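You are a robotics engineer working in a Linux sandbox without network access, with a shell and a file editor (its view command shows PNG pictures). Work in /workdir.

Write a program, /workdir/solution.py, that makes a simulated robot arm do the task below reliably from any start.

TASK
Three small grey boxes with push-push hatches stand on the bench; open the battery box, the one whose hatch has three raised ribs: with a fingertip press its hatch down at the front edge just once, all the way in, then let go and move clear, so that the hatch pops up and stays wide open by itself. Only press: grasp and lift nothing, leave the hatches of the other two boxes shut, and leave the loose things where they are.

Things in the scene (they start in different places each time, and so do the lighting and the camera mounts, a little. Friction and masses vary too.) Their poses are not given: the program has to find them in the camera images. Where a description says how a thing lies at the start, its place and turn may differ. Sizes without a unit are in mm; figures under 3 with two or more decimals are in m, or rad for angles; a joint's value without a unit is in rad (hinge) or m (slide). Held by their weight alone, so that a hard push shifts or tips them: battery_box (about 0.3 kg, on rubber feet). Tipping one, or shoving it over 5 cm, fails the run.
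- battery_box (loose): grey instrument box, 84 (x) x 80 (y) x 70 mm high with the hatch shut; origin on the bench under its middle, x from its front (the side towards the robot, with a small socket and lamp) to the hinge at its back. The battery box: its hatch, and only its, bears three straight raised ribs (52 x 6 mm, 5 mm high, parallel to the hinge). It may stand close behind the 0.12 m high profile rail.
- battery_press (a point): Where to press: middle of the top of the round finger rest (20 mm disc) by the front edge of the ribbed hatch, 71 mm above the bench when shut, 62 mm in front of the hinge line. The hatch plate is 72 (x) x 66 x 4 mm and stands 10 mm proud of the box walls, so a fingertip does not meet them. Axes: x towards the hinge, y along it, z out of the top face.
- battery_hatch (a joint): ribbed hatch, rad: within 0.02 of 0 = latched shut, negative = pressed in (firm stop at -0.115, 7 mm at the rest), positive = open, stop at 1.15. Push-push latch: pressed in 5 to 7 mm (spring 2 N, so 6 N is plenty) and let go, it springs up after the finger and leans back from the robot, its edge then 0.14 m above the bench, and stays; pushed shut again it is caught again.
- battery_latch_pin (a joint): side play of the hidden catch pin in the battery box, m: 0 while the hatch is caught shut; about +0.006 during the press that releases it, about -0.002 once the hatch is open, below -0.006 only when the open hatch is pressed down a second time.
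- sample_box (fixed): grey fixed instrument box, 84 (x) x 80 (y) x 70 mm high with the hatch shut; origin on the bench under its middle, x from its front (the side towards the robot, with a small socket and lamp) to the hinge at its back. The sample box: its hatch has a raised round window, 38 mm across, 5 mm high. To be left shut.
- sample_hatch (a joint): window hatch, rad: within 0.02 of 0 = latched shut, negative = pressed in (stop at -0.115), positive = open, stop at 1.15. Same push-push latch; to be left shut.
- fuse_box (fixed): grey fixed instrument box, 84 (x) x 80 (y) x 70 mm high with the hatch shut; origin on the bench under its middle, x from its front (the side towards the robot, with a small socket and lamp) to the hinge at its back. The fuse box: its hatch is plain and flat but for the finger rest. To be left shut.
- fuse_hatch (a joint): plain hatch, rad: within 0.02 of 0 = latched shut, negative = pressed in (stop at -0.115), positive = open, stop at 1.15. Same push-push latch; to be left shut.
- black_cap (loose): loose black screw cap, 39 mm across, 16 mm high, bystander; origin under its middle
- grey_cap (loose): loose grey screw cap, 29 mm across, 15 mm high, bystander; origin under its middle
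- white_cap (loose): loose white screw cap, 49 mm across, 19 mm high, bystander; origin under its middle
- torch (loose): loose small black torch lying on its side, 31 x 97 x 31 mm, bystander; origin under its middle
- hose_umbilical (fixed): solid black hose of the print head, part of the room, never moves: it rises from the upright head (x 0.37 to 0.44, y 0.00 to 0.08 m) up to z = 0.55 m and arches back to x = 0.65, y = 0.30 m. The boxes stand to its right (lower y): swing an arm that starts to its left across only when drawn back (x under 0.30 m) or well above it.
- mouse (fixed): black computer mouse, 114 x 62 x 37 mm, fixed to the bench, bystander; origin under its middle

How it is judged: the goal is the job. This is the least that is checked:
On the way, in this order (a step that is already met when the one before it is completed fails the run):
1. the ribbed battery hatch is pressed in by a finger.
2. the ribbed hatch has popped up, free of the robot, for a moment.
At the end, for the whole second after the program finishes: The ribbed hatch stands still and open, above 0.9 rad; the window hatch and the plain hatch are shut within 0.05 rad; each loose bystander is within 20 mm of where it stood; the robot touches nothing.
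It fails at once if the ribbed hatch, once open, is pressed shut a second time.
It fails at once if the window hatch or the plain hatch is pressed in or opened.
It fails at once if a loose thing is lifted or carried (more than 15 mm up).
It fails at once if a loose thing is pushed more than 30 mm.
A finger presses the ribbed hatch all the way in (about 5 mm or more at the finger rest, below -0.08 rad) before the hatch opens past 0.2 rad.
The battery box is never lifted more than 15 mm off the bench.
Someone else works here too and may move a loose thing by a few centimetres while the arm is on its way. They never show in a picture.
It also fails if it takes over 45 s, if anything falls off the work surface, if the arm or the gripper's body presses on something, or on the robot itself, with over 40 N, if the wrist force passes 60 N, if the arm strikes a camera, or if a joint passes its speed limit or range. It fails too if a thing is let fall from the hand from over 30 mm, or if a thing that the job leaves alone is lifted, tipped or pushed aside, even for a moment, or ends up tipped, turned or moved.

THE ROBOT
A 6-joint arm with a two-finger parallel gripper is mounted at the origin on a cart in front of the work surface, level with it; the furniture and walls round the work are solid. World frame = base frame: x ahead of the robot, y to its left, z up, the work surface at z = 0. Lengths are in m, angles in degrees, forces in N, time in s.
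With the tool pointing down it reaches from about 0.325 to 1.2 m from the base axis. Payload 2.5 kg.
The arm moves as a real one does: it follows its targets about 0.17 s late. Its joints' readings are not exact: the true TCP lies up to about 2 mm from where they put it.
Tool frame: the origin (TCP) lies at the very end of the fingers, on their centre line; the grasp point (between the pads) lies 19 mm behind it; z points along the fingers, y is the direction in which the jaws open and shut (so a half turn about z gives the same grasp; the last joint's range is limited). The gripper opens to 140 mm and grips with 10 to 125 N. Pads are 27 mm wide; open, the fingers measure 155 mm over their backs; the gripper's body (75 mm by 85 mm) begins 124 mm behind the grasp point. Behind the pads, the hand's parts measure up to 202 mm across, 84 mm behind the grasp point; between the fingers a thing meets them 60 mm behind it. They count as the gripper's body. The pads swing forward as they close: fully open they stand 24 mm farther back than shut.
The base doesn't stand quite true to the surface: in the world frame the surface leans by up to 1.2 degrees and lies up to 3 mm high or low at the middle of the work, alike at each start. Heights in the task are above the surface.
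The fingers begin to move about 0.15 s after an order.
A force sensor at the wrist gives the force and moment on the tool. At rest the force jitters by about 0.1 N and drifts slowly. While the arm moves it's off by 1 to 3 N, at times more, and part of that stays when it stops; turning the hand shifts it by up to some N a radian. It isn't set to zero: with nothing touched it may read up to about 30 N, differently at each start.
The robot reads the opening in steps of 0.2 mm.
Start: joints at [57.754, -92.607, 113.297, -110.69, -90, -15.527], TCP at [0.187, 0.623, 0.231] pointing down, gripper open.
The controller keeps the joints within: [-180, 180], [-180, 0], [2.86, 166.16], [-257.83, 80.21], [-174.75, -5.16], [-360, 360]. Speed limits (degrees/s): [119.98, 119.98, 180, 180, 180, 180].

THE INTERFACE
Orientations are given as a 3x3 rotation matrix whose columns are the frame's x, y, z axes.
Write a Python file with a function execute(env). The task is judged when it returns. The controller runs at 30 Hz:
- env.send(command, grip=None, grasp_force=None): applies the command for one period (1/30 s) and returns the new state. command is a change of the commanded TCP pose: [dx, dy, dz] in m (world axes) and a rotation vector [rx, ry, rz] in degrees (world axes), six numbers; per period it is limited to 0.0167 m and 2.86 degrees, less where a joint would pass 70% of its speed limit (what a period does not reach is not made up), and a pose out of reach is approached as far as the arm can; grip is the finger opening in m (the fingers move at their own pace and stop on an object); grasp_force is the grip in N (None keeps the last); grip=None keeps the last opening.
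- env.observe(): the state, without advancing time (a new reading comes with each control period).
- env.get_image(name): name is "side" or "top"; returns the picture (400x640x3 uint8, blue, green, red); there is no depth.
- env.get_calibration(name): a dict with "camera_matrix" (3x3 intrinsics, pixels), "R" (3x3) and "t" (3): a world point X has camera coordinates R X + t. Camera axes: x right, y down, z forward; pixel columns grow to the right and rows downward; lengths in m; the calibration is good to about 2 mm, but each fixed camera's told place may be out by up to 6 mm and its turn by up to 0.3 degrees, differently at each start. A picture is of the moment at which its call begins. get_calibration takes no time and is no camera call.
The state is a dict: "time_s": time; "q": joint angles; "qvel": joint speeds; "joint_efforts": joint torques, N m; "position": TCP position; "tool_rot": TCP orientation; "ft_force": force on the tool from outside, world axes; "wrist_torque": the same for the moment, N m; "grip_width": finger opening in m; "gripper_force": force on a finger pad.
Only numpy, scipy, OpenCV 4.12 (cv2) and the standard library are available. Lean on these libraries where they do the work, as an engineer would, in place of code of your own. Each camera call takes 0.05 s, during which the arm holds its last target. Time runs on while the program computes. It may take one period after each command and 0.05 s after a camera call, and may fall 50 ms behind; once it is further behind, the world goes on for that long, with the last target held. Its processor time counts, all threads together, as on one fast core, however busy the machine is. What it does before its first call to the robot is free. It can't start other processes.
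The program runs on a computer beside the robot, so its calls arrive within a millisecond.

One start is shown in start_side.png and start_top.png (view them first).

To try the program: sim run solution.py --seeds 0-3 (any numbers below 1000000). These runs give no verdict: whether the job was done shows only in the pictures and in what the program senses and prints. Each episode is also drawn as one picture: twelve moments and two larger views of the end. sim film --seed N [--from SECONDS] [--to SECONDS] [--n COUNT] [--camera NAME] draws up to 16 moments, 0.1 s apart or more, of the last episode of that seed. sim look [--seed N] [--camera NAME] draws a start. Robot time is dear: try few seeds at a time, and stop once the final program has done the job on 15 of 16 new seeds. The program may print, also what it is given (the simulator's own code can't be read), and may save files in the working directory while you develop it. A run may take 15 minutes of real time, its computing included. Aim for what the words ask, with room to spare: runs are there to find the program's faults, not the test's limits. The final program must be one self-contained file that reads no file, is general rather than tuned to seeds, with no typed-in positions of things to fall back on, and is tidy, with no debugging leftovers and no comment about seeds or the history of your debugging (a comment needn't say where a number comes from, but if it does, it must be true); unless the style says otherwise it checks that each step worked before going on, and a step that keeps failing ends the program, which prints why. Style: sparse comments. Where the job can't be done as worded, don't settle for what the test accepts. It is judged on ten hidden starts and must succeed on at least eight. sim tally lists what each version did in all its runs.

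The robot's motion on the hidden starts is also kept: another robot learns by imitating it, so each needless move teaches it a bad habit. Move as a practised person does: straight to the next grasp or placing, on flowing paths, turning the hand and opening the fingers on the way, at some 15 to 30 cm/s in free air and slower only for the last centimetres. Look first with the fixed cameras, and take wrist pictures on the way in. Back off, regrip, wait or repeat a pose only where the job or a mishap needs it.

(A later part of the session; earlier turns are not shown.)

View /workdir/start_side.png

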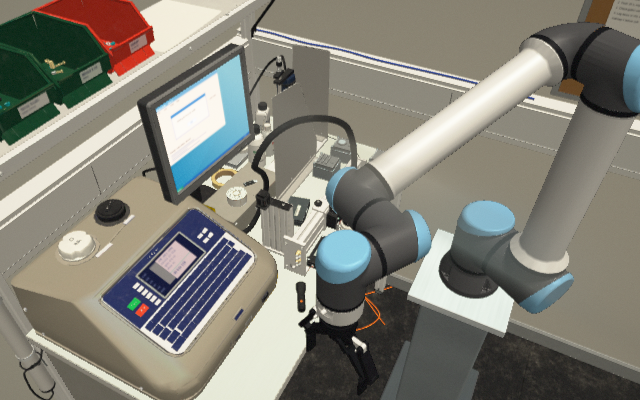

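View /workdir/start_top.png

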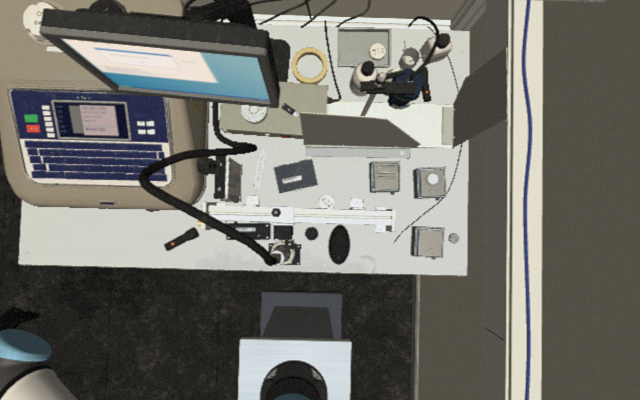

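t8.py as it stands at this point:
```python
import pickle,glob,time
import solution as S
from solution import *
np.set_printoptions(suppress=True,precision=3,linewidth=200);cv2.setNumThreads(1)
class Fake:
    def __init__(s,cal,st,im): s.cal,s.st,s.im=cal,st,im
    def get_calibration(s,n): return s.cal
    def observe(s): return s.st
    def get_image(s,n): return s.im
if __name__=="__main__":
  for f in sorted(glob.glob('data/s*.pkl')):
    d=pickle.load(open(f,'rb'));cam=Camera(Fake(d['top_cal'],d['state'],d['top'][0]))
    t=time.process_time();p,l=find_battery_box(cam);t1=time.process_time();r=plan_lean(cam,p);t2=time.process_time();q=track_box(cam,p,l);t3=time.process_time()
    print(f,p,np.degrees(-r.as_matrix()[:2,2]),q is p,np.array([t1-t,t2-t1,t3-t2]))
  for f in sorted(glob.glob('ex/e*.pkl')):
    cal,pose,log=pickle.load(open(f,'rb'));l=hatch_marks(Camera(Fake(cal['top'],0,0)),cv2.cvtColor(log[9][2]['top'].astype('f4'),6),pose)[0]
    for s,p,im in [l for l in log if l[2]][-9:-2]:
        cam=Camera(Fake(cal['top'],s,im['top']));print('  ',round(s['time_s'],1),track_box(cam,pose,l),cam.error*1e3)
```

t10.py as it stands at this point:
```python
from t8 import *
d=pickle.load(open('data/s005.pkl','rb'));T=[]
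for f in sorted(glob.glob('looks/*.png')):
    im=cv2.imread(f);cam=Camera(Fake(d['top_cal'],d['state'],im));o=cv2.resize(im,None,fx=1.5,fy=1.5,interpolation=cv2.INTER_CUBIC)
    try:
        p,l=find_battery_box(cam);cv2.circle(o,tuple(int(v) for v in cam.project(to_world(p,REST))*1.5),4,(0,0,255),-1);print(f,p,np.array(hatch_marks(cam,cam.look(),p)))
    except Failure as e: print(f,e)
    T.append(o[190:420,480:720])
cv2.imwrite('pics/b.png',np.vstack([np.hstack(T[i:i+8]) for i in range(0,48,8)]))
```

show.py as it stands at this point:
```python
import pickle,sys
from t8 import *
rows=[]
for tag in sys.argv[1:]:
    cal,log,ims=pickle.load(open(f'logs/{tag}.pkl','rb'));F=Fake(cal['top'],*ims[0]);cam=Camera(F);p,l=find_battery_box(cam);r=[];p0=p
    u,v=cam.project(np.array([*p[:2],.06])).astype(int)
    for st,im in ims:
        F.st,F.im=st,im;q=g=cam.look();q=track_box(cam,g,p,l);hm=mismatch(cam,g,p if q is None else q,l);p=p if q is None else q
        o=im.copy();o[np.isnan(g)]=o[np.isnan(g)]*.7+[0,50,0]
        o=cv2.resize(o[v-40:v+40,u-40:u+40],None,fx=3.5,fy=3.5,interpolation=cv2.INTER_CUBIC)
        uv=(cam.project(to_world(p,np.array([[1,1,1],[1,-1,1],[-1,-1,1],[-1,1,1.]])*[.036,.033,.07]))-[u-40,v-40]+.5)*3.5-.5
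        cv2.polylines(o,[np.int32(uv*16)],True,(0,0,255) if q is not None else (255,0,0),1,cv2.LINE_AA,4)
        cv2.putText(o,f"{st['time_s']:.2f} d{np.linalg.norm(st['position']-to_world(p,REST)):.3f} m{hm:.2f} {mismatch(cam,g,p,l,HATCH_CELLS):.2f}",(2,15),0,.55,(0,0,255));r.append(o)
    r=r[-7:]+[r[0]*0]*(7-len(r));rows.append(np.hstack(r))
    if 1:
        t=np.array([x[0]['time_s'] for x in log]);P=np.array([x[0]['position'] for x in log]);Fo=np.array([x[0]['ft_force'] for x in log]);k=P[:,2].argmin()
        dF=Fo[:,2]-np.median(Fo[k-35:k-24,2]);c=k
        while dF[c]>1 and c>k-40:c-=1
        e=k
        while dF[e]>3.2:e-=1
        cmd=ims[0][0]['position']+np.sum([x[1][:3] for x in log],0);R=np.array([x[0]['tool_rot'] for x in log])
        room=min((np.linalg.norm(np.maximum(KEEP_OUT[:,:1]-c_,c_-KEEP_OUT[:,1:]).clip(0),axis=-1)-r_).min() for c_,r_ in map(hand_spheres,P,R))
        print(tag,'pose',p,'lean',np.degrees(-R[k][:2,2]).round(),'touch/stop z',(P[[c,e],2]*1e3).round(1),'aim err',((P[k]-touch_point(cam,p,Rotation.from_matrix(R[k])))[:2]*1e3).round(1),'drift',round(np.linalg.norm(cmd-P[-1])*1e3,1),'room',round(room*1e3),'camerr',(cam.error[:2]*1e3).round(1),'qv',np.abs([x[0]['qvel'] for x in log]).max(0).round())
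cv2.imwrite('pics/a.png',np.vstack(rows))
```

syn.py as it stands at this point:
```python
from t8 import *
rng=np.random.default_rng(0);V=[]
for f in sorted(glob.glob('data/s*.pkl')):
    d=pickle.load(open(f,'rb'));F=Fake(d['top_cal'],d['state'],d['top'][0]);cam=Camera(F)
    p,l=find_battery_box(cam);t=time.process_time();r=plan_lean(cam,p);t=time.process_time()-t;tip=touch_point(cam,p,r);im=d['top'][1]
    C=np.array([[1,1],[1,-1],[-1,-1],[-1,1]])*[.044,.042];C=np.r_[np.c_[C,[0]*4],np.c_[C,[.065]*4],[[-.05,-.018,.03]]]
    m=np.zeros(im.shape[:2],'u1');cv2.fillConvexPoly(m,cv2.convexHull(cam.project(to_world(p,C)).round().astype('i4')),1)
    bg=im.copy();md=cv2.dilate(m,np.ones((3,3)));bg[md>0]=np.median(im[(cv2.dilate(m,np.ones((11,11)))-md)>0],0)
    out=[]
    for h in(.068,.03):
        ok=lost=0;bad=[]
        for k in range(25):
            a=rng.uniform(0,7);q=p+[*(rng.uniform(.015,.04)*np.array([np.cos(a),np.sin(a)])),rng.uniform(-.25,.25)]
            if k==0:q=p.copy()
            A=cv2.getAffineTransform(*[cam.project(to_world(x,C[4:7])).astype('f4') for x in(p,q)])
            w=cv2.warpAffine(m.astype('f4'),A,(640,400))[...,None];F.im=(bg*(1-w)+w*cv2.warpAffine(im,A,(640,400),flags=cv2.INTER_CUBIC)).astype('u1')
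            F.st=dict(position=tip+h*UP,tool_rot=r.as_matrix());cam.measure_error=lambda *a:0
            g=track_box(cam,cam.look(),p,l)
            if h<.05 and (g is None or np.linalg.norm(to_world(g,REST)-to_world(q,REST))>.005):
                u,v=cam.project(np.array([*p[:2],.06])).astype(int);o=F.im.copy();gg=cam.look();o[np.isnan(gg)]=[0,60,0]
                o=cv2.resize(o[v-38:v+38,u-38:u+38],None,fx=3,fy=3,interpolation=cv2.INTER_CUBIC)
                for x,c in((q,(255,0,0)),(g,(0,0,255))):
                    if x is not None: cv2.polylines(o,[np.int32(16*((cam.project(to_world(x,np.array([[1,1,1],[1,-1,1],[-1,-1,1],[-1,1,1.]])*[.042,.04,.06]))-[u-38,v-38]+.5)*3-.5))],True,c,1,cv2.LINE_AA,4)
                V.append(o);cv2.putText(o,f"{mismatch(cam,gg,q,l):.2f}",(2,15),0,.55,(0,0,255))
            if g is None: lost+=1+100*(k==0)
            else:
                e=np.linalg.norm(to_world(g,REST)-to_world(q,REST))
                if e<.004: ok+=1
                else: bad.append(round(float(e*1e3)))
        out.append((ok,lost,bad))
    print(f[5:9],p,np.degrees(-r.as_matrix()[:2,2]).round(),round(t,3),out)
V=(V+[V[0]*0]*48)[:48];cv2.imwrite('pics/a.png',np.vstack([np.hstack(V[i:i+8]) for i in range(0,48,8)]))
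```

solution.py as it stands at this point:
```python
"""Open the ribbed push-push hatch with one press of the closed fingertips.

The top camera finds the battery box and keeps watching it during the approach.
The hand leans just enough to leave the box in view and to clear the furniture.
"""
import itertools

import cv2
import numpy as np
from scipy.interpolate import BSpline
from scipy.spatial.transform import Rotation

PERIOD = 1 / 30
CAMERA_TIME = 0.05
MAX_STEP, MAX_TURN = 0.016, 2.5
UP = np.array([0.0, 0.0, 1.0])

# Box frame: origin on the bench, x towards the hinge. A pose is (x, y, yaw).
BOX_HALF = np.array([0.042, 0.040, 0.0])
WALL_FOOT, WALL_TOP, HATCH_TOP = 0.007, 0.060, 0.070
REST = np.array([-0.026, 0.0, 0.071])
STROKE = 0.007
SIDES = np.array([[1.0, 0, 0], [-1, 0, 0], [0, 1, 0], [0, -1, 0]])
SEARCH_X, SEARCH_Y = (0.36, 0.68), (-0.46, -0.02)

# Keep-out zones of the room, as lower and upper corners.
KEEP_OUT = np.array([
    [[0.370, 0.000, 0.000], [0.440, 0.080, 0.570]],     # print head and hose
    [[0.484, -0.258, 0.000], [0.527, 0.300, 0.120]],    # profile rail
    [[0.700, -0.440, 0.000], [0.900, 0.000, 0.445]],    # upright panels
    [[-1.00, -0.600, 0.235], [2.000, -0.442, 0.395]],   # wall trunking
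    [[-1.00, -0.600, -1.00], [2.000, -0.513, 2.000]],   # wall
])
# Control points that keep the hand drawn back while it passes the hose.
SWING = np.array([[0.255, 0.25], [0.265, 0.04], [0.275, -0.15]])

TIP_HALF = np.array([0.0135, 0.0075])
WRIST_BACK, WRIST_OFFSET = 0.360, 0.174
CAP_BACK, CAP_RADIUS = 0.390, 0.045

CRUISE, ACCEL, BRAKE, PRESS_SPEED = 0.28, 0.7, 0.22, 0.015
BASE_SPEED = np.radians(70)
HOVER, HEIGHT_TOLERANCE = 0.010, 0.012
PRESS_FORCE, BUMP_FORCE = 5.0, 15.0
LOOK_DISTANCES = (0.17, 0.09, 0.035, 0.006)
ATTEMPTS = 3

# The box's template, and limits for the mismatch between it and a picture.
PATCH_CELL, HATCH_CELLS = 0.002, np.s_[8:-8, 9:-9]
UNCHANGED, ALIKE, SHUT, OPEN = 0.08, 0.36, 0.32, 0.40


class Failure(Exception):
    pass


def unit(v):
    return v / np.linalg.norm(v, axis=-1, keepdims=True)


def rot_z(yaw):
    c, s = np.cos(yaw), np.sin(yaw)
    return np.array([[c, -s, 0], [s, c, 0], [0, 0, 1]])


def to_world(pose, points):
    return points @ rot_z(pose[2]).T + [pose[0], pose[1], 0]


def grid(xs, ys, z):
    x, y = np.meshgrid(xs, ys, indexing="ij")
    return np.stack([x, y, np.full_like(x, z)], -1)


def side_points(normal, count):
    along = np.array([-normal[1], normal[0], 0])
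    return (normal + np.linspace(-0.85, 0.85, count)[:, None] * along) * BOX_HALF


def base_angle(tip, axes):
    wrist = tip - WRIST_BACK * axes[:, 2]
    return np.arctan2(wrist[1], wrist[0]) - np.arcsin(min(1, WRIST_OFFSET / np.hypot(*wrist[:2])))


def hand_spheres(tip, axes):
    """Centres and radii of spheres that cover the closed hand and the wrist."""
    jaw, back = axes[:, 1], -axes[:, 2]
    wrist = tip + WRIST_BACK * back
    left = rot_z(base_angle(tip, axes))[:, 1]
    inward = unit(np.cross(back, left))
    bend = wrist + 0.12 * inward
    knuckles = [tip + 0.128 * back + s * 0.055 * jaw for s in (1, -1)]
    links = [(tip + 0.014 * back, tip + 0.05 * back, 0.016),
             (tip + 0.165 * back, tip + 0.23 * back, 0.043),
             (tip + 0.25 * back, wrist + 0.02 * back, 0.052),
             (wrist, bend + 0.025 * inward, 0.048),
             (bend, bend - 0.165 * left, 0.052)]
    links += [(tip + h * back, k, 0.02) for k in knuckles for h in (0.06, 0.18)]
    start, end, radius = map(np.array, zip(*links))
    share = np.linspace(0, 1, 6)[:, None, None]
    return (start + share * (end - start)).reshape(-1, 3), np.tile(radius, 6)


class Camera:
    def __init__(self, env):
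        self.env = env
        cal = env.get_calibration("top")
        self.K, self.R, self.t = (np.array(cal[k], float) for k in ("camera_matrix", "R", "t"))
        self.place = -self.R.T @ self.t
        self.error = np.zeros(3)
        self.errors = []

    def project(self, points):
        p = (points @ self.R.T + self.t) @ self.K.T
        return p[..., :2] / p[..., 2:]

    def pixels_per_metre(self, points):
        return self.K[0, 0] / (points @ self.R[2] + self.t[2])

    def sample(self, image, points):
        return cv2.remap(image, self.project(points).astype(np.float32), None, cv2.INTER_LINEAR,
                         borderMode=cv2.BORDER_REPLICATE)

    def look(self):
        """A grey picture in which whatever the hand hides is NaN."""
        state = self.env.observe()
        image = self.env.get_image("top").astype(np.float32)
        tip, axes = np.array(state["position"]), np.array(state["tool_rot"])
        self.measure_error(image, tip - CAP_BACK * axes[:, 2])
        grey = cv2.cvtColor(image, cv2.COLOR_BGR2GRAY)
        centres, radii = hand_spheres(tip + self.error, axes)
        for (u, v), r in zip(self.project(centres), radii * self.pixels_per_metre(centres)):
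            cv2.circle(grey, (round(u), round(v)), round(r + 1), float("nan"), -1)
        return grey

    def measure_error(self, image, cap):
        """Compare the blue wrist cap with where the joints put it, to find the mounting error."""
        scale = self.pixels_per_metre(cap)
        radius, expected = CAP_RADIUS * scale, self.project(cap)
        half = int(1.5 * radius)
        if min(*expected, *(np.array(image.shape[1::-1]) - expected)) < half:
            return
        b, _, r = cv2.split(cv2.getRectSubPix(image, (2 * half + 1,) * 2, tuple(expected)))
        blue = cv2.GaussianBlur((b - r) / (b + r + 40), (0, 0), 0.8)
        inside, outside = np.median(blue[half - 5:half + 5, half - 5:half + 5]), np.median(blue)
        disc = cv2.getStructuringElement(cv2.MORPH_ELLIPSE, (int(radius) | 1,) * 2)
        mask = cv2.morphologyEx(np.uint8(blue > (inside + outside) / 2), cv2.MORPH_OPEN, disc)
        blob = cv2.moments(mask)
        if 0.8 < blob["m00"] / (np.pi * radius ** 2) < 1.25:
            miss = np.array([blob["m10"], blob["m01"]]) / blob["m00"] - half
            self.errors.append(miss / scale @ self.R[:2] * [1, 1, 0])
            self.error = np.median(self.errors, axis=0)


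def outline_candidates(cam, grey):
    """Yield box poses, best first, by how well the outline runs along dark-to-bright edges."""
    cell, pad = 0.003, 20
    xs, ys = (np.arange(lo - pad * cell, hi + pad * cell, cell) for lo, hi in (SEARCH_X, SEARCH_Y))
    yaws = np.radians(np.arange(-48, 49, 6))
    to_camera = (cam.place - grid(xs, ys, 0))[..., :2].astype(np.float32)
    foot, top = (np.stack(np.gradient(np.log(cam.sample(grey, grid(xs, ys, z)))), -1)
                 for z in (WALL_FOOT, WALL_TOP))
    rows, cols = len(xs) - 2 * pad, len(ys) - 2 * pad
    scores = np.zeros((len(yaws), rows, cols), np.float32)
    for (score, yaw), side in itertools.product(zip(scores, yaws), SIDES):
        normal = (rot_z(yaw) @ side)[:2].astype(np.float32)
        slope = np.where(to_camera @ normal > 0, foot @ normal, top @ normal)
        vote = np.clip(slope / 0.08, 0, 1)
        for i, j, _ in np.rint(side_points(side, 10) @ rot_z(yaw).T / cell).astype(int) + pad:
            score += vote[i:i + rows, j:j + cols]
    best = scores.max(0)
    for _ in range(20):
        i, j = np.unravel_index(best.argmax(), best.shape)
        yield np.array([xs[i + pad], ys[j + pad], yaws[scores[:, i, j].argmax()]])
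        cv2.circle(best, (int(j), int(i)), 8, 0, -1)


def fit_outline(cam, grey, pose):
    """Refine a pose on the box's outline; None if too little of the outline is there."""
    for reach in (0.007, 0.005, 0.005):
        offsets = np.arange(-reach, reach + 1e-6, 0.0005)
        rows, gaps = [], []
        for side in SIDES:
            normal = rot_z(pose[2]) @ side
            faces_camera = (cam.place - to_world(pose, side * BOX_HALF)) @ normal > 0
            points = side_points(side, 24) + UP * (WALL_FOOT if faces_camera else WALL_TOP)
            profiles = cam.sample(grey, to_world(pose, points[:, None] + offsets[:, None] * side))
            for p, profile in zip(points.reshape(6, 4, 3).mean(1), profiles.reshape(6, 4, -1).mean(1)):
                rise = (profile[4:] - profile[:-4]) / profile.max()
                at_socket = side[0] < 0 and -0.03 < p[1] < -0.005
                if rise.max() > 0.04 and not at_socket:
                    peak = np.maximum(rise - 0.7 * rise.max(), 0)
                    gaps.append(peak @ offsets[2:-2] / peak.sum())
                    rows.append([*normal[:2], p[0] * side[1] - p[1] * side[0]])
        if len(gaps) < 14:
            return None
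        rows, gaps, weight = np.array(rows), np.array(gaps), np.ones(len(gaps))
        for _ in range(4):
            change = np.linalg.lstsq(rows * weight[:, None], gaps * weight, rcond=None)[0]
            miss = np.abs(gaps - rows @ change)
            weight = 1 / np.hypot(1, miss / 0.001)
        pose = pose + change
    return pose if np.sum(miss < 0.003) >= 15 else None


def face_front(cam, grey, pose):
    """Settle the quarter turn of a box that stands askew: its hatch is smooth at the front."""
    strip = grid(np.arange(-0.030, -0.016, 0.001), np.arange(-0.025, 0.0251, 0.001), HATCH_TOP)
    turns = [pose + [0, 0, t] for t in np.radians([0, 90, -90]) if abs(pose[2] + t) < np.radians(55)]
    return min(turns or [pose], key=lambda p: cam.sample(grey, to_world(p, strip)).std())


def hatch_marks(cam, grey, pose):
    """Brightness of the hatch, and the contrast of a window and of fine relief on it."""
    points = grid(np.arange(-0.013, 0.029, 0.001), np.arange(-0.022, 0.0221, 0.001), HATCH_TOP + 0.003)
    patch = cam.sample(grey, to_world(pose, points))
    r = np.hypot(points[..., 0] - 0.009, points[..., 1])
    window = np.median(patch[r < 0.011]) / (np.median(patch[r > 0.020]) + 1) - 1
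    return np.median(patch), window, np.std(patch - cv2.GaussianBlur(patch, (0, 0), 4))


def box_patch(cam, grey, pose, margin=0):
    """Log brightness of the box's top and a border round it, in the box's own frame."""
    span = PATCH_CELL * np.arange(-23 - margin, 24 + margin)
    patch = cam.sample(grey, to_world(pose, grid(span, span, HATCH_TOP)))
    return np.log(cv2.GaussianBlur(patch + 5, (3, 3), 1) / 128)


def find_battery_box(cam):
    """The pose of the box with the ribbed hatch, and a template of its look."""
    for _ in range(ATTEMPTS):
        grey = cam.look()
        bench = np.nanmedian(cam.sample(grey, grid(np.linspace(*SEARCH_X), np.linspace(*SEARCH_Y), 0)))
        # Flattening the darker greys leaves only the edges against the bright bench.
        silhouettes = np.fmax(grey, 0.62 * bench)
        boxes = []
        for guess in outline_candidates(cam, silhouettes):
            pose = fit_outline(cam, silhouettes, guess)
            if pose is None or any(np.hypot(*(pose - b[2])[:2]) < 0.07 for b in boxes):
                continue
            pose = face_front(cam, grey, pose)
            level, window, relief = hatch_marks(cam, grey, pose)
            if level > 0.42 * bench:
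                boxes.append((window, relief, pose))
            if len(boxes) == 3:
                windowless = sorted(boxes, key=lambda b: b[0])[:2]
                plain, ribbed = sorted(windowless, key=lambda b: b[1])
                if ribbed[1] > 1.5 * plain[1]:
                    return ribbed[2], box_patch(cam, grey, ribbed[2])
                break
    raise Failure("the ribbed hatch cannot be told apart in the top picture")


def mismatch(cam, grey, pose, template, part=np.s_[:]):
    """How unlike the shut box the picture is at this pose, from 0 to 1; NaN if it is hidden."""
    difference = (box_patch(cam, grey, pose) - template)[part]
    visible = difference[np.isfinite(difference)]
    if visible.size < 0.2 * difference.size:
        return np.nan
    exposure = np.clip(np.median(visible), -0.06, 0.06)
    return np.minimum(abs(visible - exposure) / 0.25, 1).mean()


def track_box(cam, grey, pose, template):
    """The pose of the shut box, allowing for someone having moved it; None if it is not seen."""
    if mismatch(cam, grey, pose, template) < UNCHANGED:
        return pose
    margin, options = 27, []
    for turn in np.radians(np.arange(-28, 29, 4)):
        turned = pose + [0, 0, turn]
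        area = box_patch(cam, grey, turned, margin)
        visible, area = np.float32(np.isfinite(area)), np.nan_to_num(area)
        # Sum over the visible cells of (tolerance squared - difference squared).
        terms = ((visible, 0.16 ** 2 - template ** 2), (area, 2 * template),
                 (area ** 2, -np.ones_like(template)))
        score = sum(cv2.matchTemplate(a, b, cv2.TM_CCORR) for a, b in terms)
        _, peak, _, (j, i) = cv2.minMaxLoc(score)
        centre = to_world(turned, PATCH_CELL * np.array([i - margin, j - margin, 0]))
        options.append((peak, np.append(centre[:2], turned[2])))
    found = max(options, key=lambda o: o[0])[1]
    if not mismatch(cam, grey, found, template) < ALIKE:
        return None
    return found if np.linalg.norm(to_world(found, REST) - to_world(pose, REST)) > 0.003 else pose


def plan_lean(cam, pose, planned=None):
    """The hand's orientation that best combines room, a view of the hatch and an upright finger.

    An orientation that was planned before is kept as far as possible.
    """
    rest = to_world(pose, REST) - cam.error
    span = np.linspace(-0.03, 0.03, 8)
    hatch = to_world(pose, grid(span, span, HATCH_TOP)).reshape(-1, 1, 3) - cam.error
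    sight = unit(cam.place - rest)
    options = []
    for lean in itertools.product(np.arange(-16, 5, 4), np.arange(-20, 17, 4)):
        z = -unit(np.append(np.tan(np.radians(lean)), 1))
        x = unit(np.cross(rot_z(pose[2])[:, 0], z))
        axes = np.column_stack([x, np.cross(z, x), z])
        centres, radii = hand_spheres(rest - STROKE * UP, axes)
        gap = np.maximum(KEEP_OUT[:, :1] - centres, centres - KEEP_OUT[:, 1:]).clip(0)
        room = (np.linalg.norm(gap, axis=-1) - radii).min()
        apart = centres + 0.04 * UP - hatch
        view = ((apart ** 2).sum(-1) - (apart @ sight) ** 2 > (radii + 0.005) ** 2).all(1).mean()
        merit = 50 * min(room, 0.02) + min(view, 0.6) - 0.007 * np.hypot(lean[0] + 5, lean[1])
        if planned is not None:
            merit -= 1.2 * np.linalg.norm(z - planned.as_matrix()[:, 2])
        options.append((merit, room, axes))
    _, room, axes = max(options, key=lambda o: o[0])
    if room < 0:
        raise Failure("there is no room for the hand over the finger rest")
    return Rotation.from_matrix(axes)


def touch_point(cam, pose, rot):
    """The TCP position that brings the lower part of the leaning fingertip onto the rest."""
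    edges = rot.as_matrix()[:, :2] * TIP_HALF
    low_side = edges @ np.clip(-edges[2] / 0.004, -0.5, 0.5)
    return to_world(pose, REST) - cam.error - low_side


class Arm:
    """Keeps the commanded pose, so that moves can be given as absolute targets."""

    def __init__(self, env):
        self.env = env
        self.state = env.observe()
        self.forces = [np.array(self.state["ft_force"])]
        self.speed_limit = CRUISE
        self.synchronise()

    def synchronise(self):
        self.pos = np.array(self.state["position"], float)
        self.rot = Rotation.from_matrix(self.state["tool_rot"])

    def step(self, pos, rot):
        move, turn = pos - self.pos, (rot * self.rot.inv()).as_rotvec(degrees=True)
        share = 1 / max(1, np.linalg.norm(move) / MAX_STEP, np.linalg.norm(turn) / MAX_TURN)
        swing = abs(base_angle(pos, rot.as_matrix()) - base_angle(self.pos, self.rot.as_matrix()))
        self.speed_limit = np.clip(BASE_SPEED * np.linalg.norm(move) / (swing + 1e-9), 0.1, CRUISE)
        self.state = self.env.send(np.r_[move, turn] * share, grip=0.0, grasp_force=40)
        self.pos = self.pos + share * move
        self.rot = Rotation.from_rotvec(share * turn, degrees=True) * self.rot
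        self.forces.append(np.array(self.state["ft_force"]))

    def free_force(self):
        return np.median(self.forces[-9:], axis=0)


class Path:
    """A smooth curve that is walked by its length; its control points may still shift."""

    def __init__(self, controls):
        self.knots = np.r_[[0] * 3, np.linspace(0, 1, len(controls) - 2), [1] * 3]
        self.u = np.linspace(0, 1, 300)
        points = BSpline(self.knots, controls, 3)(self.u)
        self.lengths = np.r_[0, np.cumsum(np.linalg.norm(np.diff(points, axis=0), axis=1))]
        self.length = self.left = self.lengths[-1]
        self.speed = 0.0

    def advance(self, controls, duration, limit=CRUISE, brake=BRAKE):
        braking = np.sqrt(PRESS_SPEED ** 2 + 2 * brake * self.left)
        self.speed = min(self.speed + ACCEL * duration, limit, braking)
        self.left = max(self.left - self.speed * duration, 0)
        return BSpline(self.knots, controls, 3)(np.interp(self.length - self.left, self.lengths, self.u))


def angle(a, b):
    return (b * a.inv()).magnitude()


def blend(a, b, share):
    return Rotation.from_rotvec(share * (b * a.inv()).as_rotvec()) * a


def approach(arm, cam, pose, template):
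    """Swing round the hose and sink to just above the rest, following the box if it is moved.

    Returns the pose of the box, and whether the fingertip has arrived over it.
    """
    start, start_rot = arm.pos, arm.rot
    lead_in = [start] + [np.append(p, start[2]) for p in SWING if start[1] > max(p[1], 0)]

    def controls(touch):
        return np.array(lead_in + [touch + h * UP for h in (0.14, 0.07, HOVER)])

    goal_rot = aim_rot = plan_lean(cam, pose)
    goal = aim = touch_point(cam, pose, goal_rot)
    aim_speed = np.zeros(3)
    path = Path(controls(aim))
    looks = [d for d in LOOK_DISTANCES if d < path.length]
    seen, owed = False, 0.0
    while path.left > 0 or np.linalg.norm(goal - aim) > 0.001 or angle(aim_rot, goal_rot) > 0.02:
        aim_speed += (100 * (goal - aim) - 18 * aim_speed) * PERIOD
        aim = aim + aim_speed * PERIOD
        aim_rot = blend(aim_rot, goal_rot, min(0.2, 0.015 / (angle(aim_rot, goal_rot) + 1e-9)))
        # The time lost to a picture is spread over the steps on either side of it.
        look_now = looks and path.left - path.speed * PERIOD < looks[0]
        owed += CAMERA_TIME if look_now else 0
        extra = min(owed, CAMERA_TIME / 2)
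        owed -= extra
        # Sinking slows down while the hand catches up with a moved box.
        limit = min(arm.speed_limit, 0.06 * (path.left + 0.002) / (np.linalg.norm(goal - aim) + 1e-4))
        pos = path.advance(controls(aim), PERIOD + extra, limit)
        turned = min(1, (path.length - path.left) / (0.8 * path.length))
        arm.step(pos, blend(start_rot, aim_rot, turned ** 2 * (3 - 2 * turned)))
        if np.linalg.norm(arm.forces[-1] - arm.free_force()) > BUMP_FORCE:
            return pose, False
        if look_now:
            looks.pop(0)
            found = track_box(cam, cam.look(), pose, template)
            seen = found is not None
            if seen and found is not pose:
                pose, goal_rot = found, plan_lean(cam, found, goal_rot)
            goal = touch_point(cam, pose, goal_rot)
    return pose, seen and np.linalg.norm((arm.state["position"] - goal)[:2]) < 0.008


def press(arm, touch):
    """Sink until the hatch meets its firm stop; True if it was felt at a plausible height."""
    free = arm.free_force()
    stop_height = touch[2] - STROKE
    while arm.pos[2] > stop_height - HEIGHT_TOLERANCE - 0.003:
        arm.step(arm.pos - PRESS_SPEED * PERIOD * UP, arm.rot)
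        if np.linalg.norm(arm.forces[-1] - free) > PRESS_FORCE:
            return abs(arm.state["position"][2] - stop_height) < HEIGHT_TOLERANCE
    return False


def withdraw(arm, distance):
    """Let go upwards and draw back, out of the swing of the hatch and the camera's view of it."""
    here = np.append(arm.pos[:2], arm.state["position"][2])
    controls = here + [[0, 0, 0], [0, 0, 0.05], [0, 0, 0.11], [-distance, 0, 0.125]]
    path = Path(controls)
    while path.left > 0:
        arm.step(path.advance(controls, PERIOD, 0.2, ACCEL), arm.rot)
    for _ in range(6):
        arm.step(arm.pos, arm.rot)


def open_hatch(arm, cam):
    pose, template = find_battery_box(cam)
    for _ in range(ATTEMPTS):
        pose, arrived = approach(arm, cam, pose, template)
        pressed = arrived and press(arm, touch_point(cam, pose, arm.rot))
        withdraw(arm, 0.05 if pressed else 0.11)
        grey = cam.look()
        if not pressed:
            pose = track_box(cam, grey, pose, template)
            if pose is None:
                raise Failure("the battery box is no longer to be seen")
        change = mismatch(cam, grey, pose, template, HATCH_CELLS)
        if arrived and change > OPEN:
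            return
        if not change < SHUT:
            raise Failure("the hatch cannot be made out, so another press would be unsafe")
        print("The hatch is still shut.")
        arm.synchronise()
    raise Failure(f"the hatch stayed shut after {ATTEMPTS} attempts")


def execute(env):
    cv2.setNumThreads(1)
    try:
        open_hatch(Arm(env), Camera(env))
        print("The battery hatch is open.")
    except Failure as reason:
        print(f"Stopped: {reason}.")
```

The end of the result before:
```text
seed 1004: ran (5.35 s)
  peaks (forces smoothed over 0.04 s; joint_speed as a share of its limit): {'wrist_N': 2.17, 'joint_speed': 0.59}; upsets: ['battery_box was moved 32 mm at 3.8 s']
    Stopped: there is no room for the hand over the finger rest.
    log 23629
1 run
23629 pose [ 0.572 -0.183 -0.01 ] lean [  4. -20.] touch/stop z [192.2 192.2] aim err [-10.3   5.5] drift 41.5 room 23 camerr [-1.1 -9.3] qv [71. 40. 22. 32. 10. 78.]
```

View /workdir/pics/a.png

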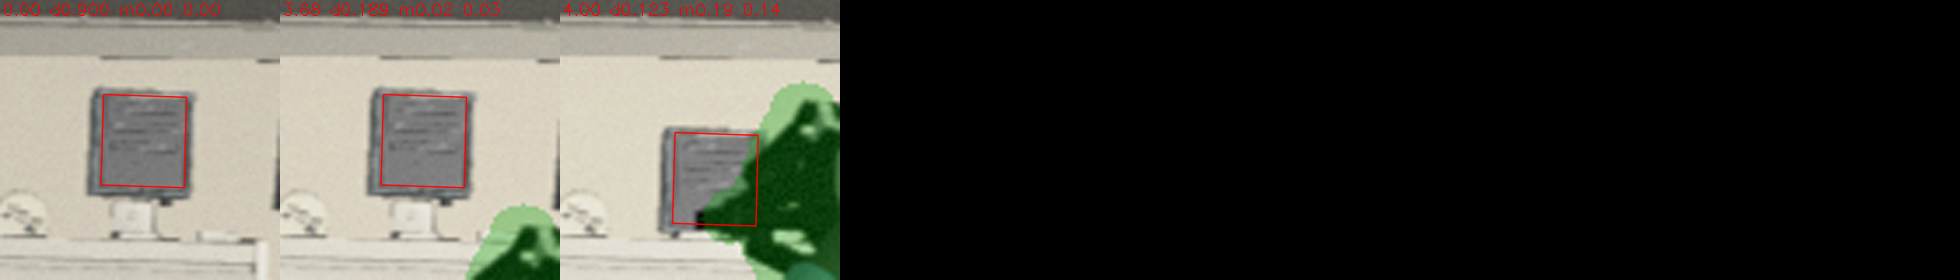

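```bash
cd /workdir; cat > prof.py <<'E'
import numpy as np,pickle
from scipy.spatial.transform import Rotation as Ro
def execute(env):
    s=env.observe();cal=env.get_calibration('side');c=-cal['R'].T@cal['t'];v=c-s['position']-[0,0,.05];v/=np.linalg.norm(v)
    y=np.cross(v,[0,0,1]);y/=np.linalg.norm(y);y*=np.sign(y@s['tool_rot'][:,1]);z=np.cross(v,y);z*=-np.sign(z[2]);z=z+[0,0,-.5];z/=np.linalg.norm(z)
    r=Ro.from_matrix(np.c_[np.cross(y,z),y,z]@s['tool_rot'].T).as_rotvec(degrees=True)
    for i in range(45): env.send([0,0,0,*(r/30*(i<30))],grip=0,grasp_force=40)
    pickle.dump((cal,env.observe(),np.mean([env.get_image('side') for _ in range(3)],0)),open('prof.pkl','wb'))
E
sim run prof.py --seeds 3 | head -3; cat > t12.py <<'E'
from t8 import *
cal,s,im=pickle.load(open('prof.pkl','rb'));cam=Camera(Fake(cal,0,0));R=s['tool_rot']
h,j=np.meshgrid(np.arange(.22,-.03,-.00025),np.arange(-.1,.1,.00025),indexing='ij')
o=cam.sample(im.astype('f4'),s['position']-h[...,None]*R[:,2]+j[...,None]*R[:,1]);o=(255*(o/160).clip(0,1)**.6).astype('u1')
for k in range(0,1000,80): cv2.line(o,(0,k),(800,k),(0,0,255));cv2.putText(o,str(220-k//4),(0,k),0,.5,(0,0,255))
for k in range(0,800,80): cv2.line(o,(k,0),(k,1000),(0,0,255))
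A=[]
for f in glob.glob('logs/*.pkl'):
    cal,log,ims=pickle.load(open(f,'rb'));F=Fake(cal['top'],0,0);cam=Camera(F)
    for F.st,F.im in ims: cam.look()
    A.append(cam.sample(ims[0][1].astype('f4'),grid(np.arange(.58,.4551,-.00025),np.arange(-.1,-.2999,-.00025),.12)+cam.error))
A=np.array(A);a=np.vstack([(A.mean(0)-150).clip(0,100)*2.5,(A[0]-150).clip(0,100)*2.5]).astype('u1')
for k in range(0,500,40): cv2.line(a,(0,k),(60,k),(0,0,255));cv2.putText(a,str(580-k//4),(60,k),0,.5,(0,0,255))
cv2.imwrite('pics/b.png',np.hstack([o[:1000],a[:1000]]))
E
python3 t12.py
```

View /workdir/pics/b.png

```text
seed 3: ran (2.95 s)
  peaks (forces smoothed over 0.04 s; joint_speed as a share of its limit): {'wrist_N': 1.27, 'joint_speed': 0.37}
seed 3 drawn, picture: /workdir/pics/film_44_3.png
```

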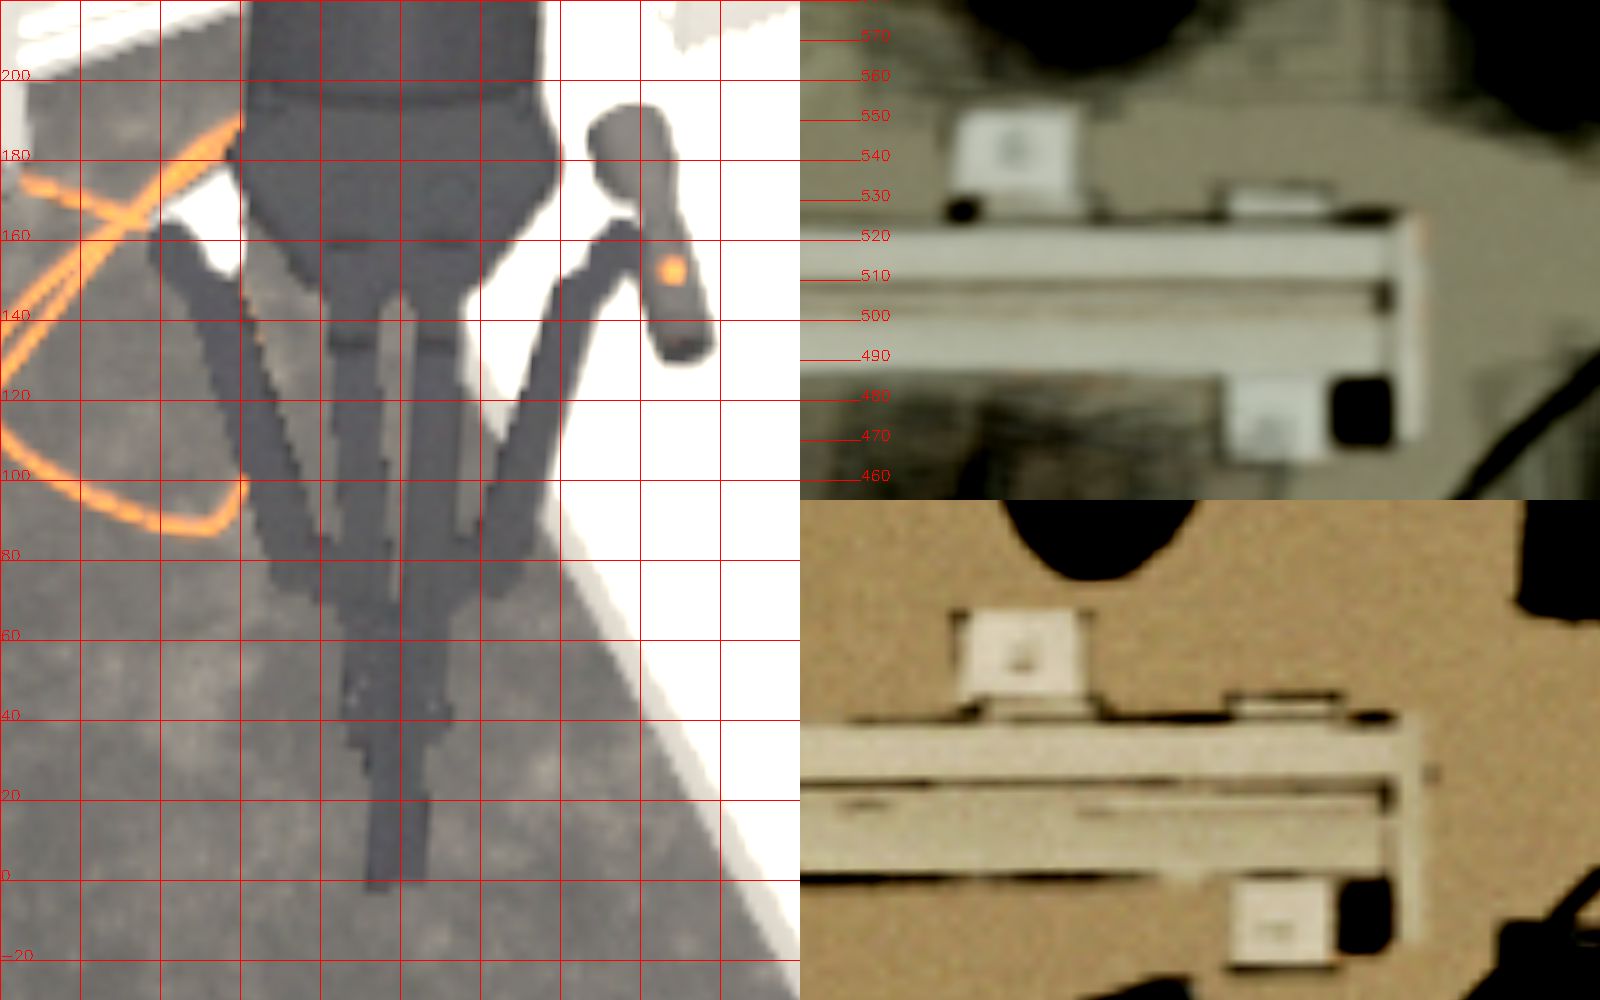

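```bash
cd /workdir; python3 - <<'E'
s=open('solution.py').read()
def rep(a,b):
    global s
    assert s.count(a)==1,a
    s=s.replace(a,b)
i=s.index("    jaw, back = axes");j=s.index("    start, end, radius")
s=s[:i]+'''    back = -axes[:, 2]
    wrist = tip + WRIST_BACK * back
    left = rot_z(base_angle(tip, axes))[:, 1]
    inward = unit(np.cross(back, left))
    bend = wrist + 0.12 * inward
    links = [(tip + axes @ a, tip + axes @ b, r) for a, b, r in HAND_LINKS]
    links += [(wrist, bend + 0.025 * inward, 0.048), (bend, bend - 0.165 * left, 0.052)]
'''+s[j:]
rep("share = np.linspace(0, 1, 6)[:, None, None]","share = np.linspace(0, 1, 5)[:, None, None]")
rep("np.tile(radius, 6)","np.tile(radius, len(share))")
rep("TIP_HALF = np","""# The closed hand as capsules in the tool frame: two ends and a radius.
HAND_LINKS = [((0, 0, -0.085), (0, 0, -0.155), 0.020),
              ((0, 0, -0.180), (0, 0, -0.230), 0.043),
              ((0, 0, -0.255), (0, 0, -0.380), 0.052)] + [
    link for s in (1, -1) for link in (
        ((s * 0.007, 0, -0.006), (s * 0.007, 0, -0.032), 0.008),
        ((s * 0.005, 0, -0.042), (s * 0.005, 0, -0.070), 0.013),
        ((0, s * 0.020, -0.083), (0, s * 0.052, -0.160), 0.017))]
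TIP_HALF = np""")
rep("[[0.484, -0.258, 0.000], [0.527,","[[0.485, -0.258, 0.000], [0.526,")
rep("np.arange(-16, 5, 4)","np.arange(-16, 13, 4)")
rep("hand_spheres(rest - STROKE * UP, axes)","hand_spheres(touch_point(cam, pose, axes) - STROKE * UP, axes)")
rep("    rest = to_world(pose, REST) - cam.error\n    span","    span")
rep("unit(cam.place - rest)","unit(cam.place - to_world(pose, REST))")
i=s.index("def touch_point");j=s.index("class Arm");tp=s[i:j];s=s[:i]+s[j:]
tp=tp.replace("pose, rot)","pose, axes)").replace("rot.as_matrix()","axes")
rep("def plan_lean",tp+"def plan_lean")
s=s.replace("touch_point(cam, pose, goal_rot)","touch_point(cam, pose, goal_rot.as_matrix())").replace("touch_point(cam, pose, arm.rot)","touch_point(cam, pose, arm.rot.as_matrix())")
rep("while path.left > 0 or np.linalg.norm(goal - aim) > 0.001 or angle(aim_rot, goal_rot) > 0.02:","while path.left > 0 or behind() > 0.002:")
rep("(np.linalg.norm(goal - aim) + 1e-4))","(behind() + 1e-4))")
rep("    goal_rot = aim_rot = plan","    def behind():\n        return np.linalg.norm(goal - aim) + 0.06 * angle(aim_rot, goal_rot)\n\n    goal_rot = aim_rot = plan")
open('solution.py','w').write(s)
E
sed -i 's/Rotation.from_matrix(R\[k\])/R[k]/' show.py; sed -i 's/touch_point(cam,p,r)/touch_point(cam,p,r.as_matrix())/' syn.py
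cat > kin.py <<'E'
from t8 import *
d=pickle.load(open('data/s005.pkl','rb'));rng=np.random.default_rng(1)
class K(Fake):
    def __init__(s):
        s.cal=d['top_cal'];s.st=dict(d['state']);s.p=s.st['position'].copy();s.r=Rotation.from_matrix(s.st['tool_rot']);s.room=[];s.n=0
    def send(s,c,**k):
        s.p=s.p+c[:3];s.r=Rotation.from_rotvec(c[3:],degrees=True)*s.r;s.n+=1
        s.st=dict(s.st,position=s.st['position']+.18*(s.p-s.st['position']),tool_rot=blend(Rotation.from_matrix(s.st['tool_rot']),s.r,.18).as_matrix())
        c_,r_=hand_spheres(s.st['position'],s.st['tool_rot']);s.room.append((np.linalg.norm(np.maximum(KEEP_OUT[:,:1]-c_,c_-KEEP_OUT[:,1:]).clip(0),axis=-1)-r_).min(1));return s.st
def run(p,q,k):
    e=K();cam=Camera(e);cam.look=lambda:0;arm=Arm(e);n=[]
    S.track_box=lambda c,g,pose,t:(n.append(1),q if len(n)>k else p)[1]
    try: pose,ok=approach(arm,cam,p,0)
    except Failure: return print(p,q,'NO ROOM')
    ln=np.degrees(-arm.rot.as_matrix()[:2,2]).round()
    for i in range(32): arm.step(arm.pos-.0005*UP,arm.rot)
    withdraw(arm,.05);print(p,q,k,ok,'lean',ln,'room hose/rail/panel/trunk/wall',(np.min(e.room,0)*1e3).round(),e.n)
for p,m in [((.60,-.18,0),(-.028,0,0)),((.60,-.18,0),(-.033,0,0)),((.60,-.18,0),(-.038,0,0)),((.60,-.13,.4),(-.022,0,0)),((.60,-.24,-.4),(-.022,0,0)),((.6,-.28,0),(-.03,.02,0)),((.63,-.13,0),(.025,0,0)),((.63,-.13,-.3),(0,.035,0)),((.6,-.13,.3),(0,.035,0)),((.43,-.13,0),(0,.035,0)),((.42,-.08,.3),(0,.03,0)),((.42,-.39,.4),(0,-.03,0)),((.42,-.40,.1),(0,-.03,0)),((.62,-.35,.3),(0,-.035,0)),((.41,-.2,0),(-.025,0,0)),((.44,-.2,0),(.025,0,0)),((.46,-.33,0),(.02,.02,0))]:
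    p=np.array(p,float);run(p,p+m,2)
t=time.process_time();plan_lean(Camera(K()),p);print(time.process_time()-t)
E
OMP_NUM_THREADS=1 python3 kin.py; python3 syn.py
```

```text
[ 0.6  -0.18  0.  ] [ 0.572 -0.18   0.   ] 2 True lean [ -0. -20.] room hose/rail/panel/trunk/wall [ 38.   9.  65.  66. 125.] 206
[ 0.6  -0.18  0.  ] [ 0.567 -0.18   0.   ] 2 True lean [  0. -20.] room hose/rail/panel/trunk/wall [ 38.   4.  65.  67. 125.] 207
[ 0.6  -0.18  0.  ] [ 0.562 -0.18   0.   ] NO ROOM
[ 0.6  -0.13  0.4 ] [ 0.578 -0.13   0.4  ] 2 True lean [  7. -16.] room hose/rail/panel/trunk/wall [ 38.  15.  48. 103. 166.] 206
[ 0.6  -0.24 -0.4 ] [ 0.578 -0.24  -0.4  ] 2 True lean [  7. -19.] room hose/rail/panel/trunk/wall [47. 16. 50. 26. 79.] 212
[ 0.6  -0.28  0.  ] [ 0.57 -0.26  0.  ] 2 True lean [ -1. -12.] room hose/rail/panel/trunk/wall [ 60.   5.  89.  48. 110.] 219
[ 0.63 -0.13  0.  ] [ 0.655 -0.13   0.   ] 2 True lean [-15. -15.] room hose/rail/panel/trunk/wall [ 68.  46.  44. 121. 192.] 217
[ 0.63 -0.13 -0.3 ] [ 0.63  -0.095 -0.3  ] 2 False lean [-15. -15.] room hose/rail/panel/trunk/wall [ 36.  32.  68. 143. 203.] 218
[ 0.6  -0.13  0.3 ] [ 0.6   -0.095  0.3  ] 2 False lean [ -0. -16.] room hose/rail/panel/trunk/wall [ 37.  23.  59. 132. 176.] 205
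[ 0.43 -0.13  0.  ] [ 0.43  -0.095  0.   ] 2 False lean [-8. -4.] room hose/rail/panel/trunk/wall [ 44.  61. 248. 239. 297.] 193
[ 0.42 -0.08  0.3 ] [ 0.42 -0.05  0.3 ] 2 False lean [-8. -4.] room hose/rail/panel/trunk/wall [ 24.  70. 259. 264. 324.] 191
[ 0.42 -0.39  0.4 ] [ 0.42 -0.42  0.4 ] 2 True lean [-8. 15.] room hose/rail/panel/trunk/wall [ 47. 144. 258.   2.  66.] 208
[ 0.42 -0.4   0.1 ] [ 0.42 -0.43  0.1 ] 2 True lean [-8. 15.] room hose/rail/panel/trunk/wall [ 47. 155. 257.  -2.  63.] 208
[ 0.62 -0.35  0.3 ] [ 0.62  -0.385  0.3  ] 2 True lean [-12.   8.] room hose/rail/panel/trunk/wall [45. 90. 64. 23. 94.] 218
[ 0.41 -0.2   0.  ] [ 0.385 -0.2    0.   ] 2 True lean [-8. -0.] room hose/rail/panel/trunk/wall [ 53.  97. 272. 190. 261.] 193
[ 0.44 -0.2   0.  ] [ 0.465 -0.2    0.   ] 2 True lean [-8. -0.] room hose/rail/panel/trunk/wall [ 53.  33. 214. 178. 249.] 195
[ 0.46 -0.33  0.  ] [ 0.48 -0.31  0.  ] 2 True lean [-4.  0.] room hose/rail/panel/trunk/wall [ 42.  46. 189.  66. 137.] 202
0.04729303299999987
s000 [ 0.422 -0.391  0.433] [-8. 12.] 0.029 [(25, 0, []), (25, 0, [])]
s001 [ 0.429 -0.134  0.27 ] [-8. -0.] 0.045 [(24, 1, []), (25, 0, [])]
s002 [ 0.632 -0.133 -0.068] [-15. -15.] 0.043 [(25, 0, []), (25, 0, [])]
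s003 [ 0.617 -0.133 -0.285] [-11. -15.] 0.049 [(23, 1, [39]), (22, 2, [28])]
s004 [ 0.596 -0.341 -0.252] [-12.  -4.] 0.025 [(25, 0, []), (23, 2, [])]
s005 [ 0.622 -0.168 -0.036] [-15. -11.] 0.025 [(25, 0, []), (25, 0, [])]
s006 [ 0.604 -0.249  0.006] [ -4. -16.] 0.024 [(25, 0, []), (25, 0, [])]
s007 [ 0.622 -0.304 -0.173] [-12.  -4.] 0.026 [(25, 0, []), (23, 2, [])]
s008 [ 0.408 -0.197 -0.227] [-8. -4.] 0.041 [(24, 1, []), (25, 0, [])]
s009 [ 0.444 -0.18   0.174] [-8. -4.] 0.024 [(25, 0, []), (25, 0, [])]
s010 [ 0.437 -0.171 -0.121] [-8. -4.] 0.049 [(25, 0, []), (25, 0, [])]
s011 [ 0.596 -0.249 -0.008] [  4. -16.] 0.04 [(25, 0, []), (24, 1, [])]
s012 [ 0.448 -0.144 -0.142] [-12.   0.] 0.043 [(25, 0, []), (25, 0, [])]
s013 [ 0.612 -0.324 -0.194] [-16.  -4.] 0.029 [(25, 0, []), (25, 0, [])]
s014 [ 0.439 -0.164  0.123] [-8. -4.] 0.027 [(25, 0, []), (25, 0, [])]
s015 [ 0.618 -0.208 -0.364] [-15. -11.] 0.027 [(23, 0, [48, 40]), (25, 0, [])]
```

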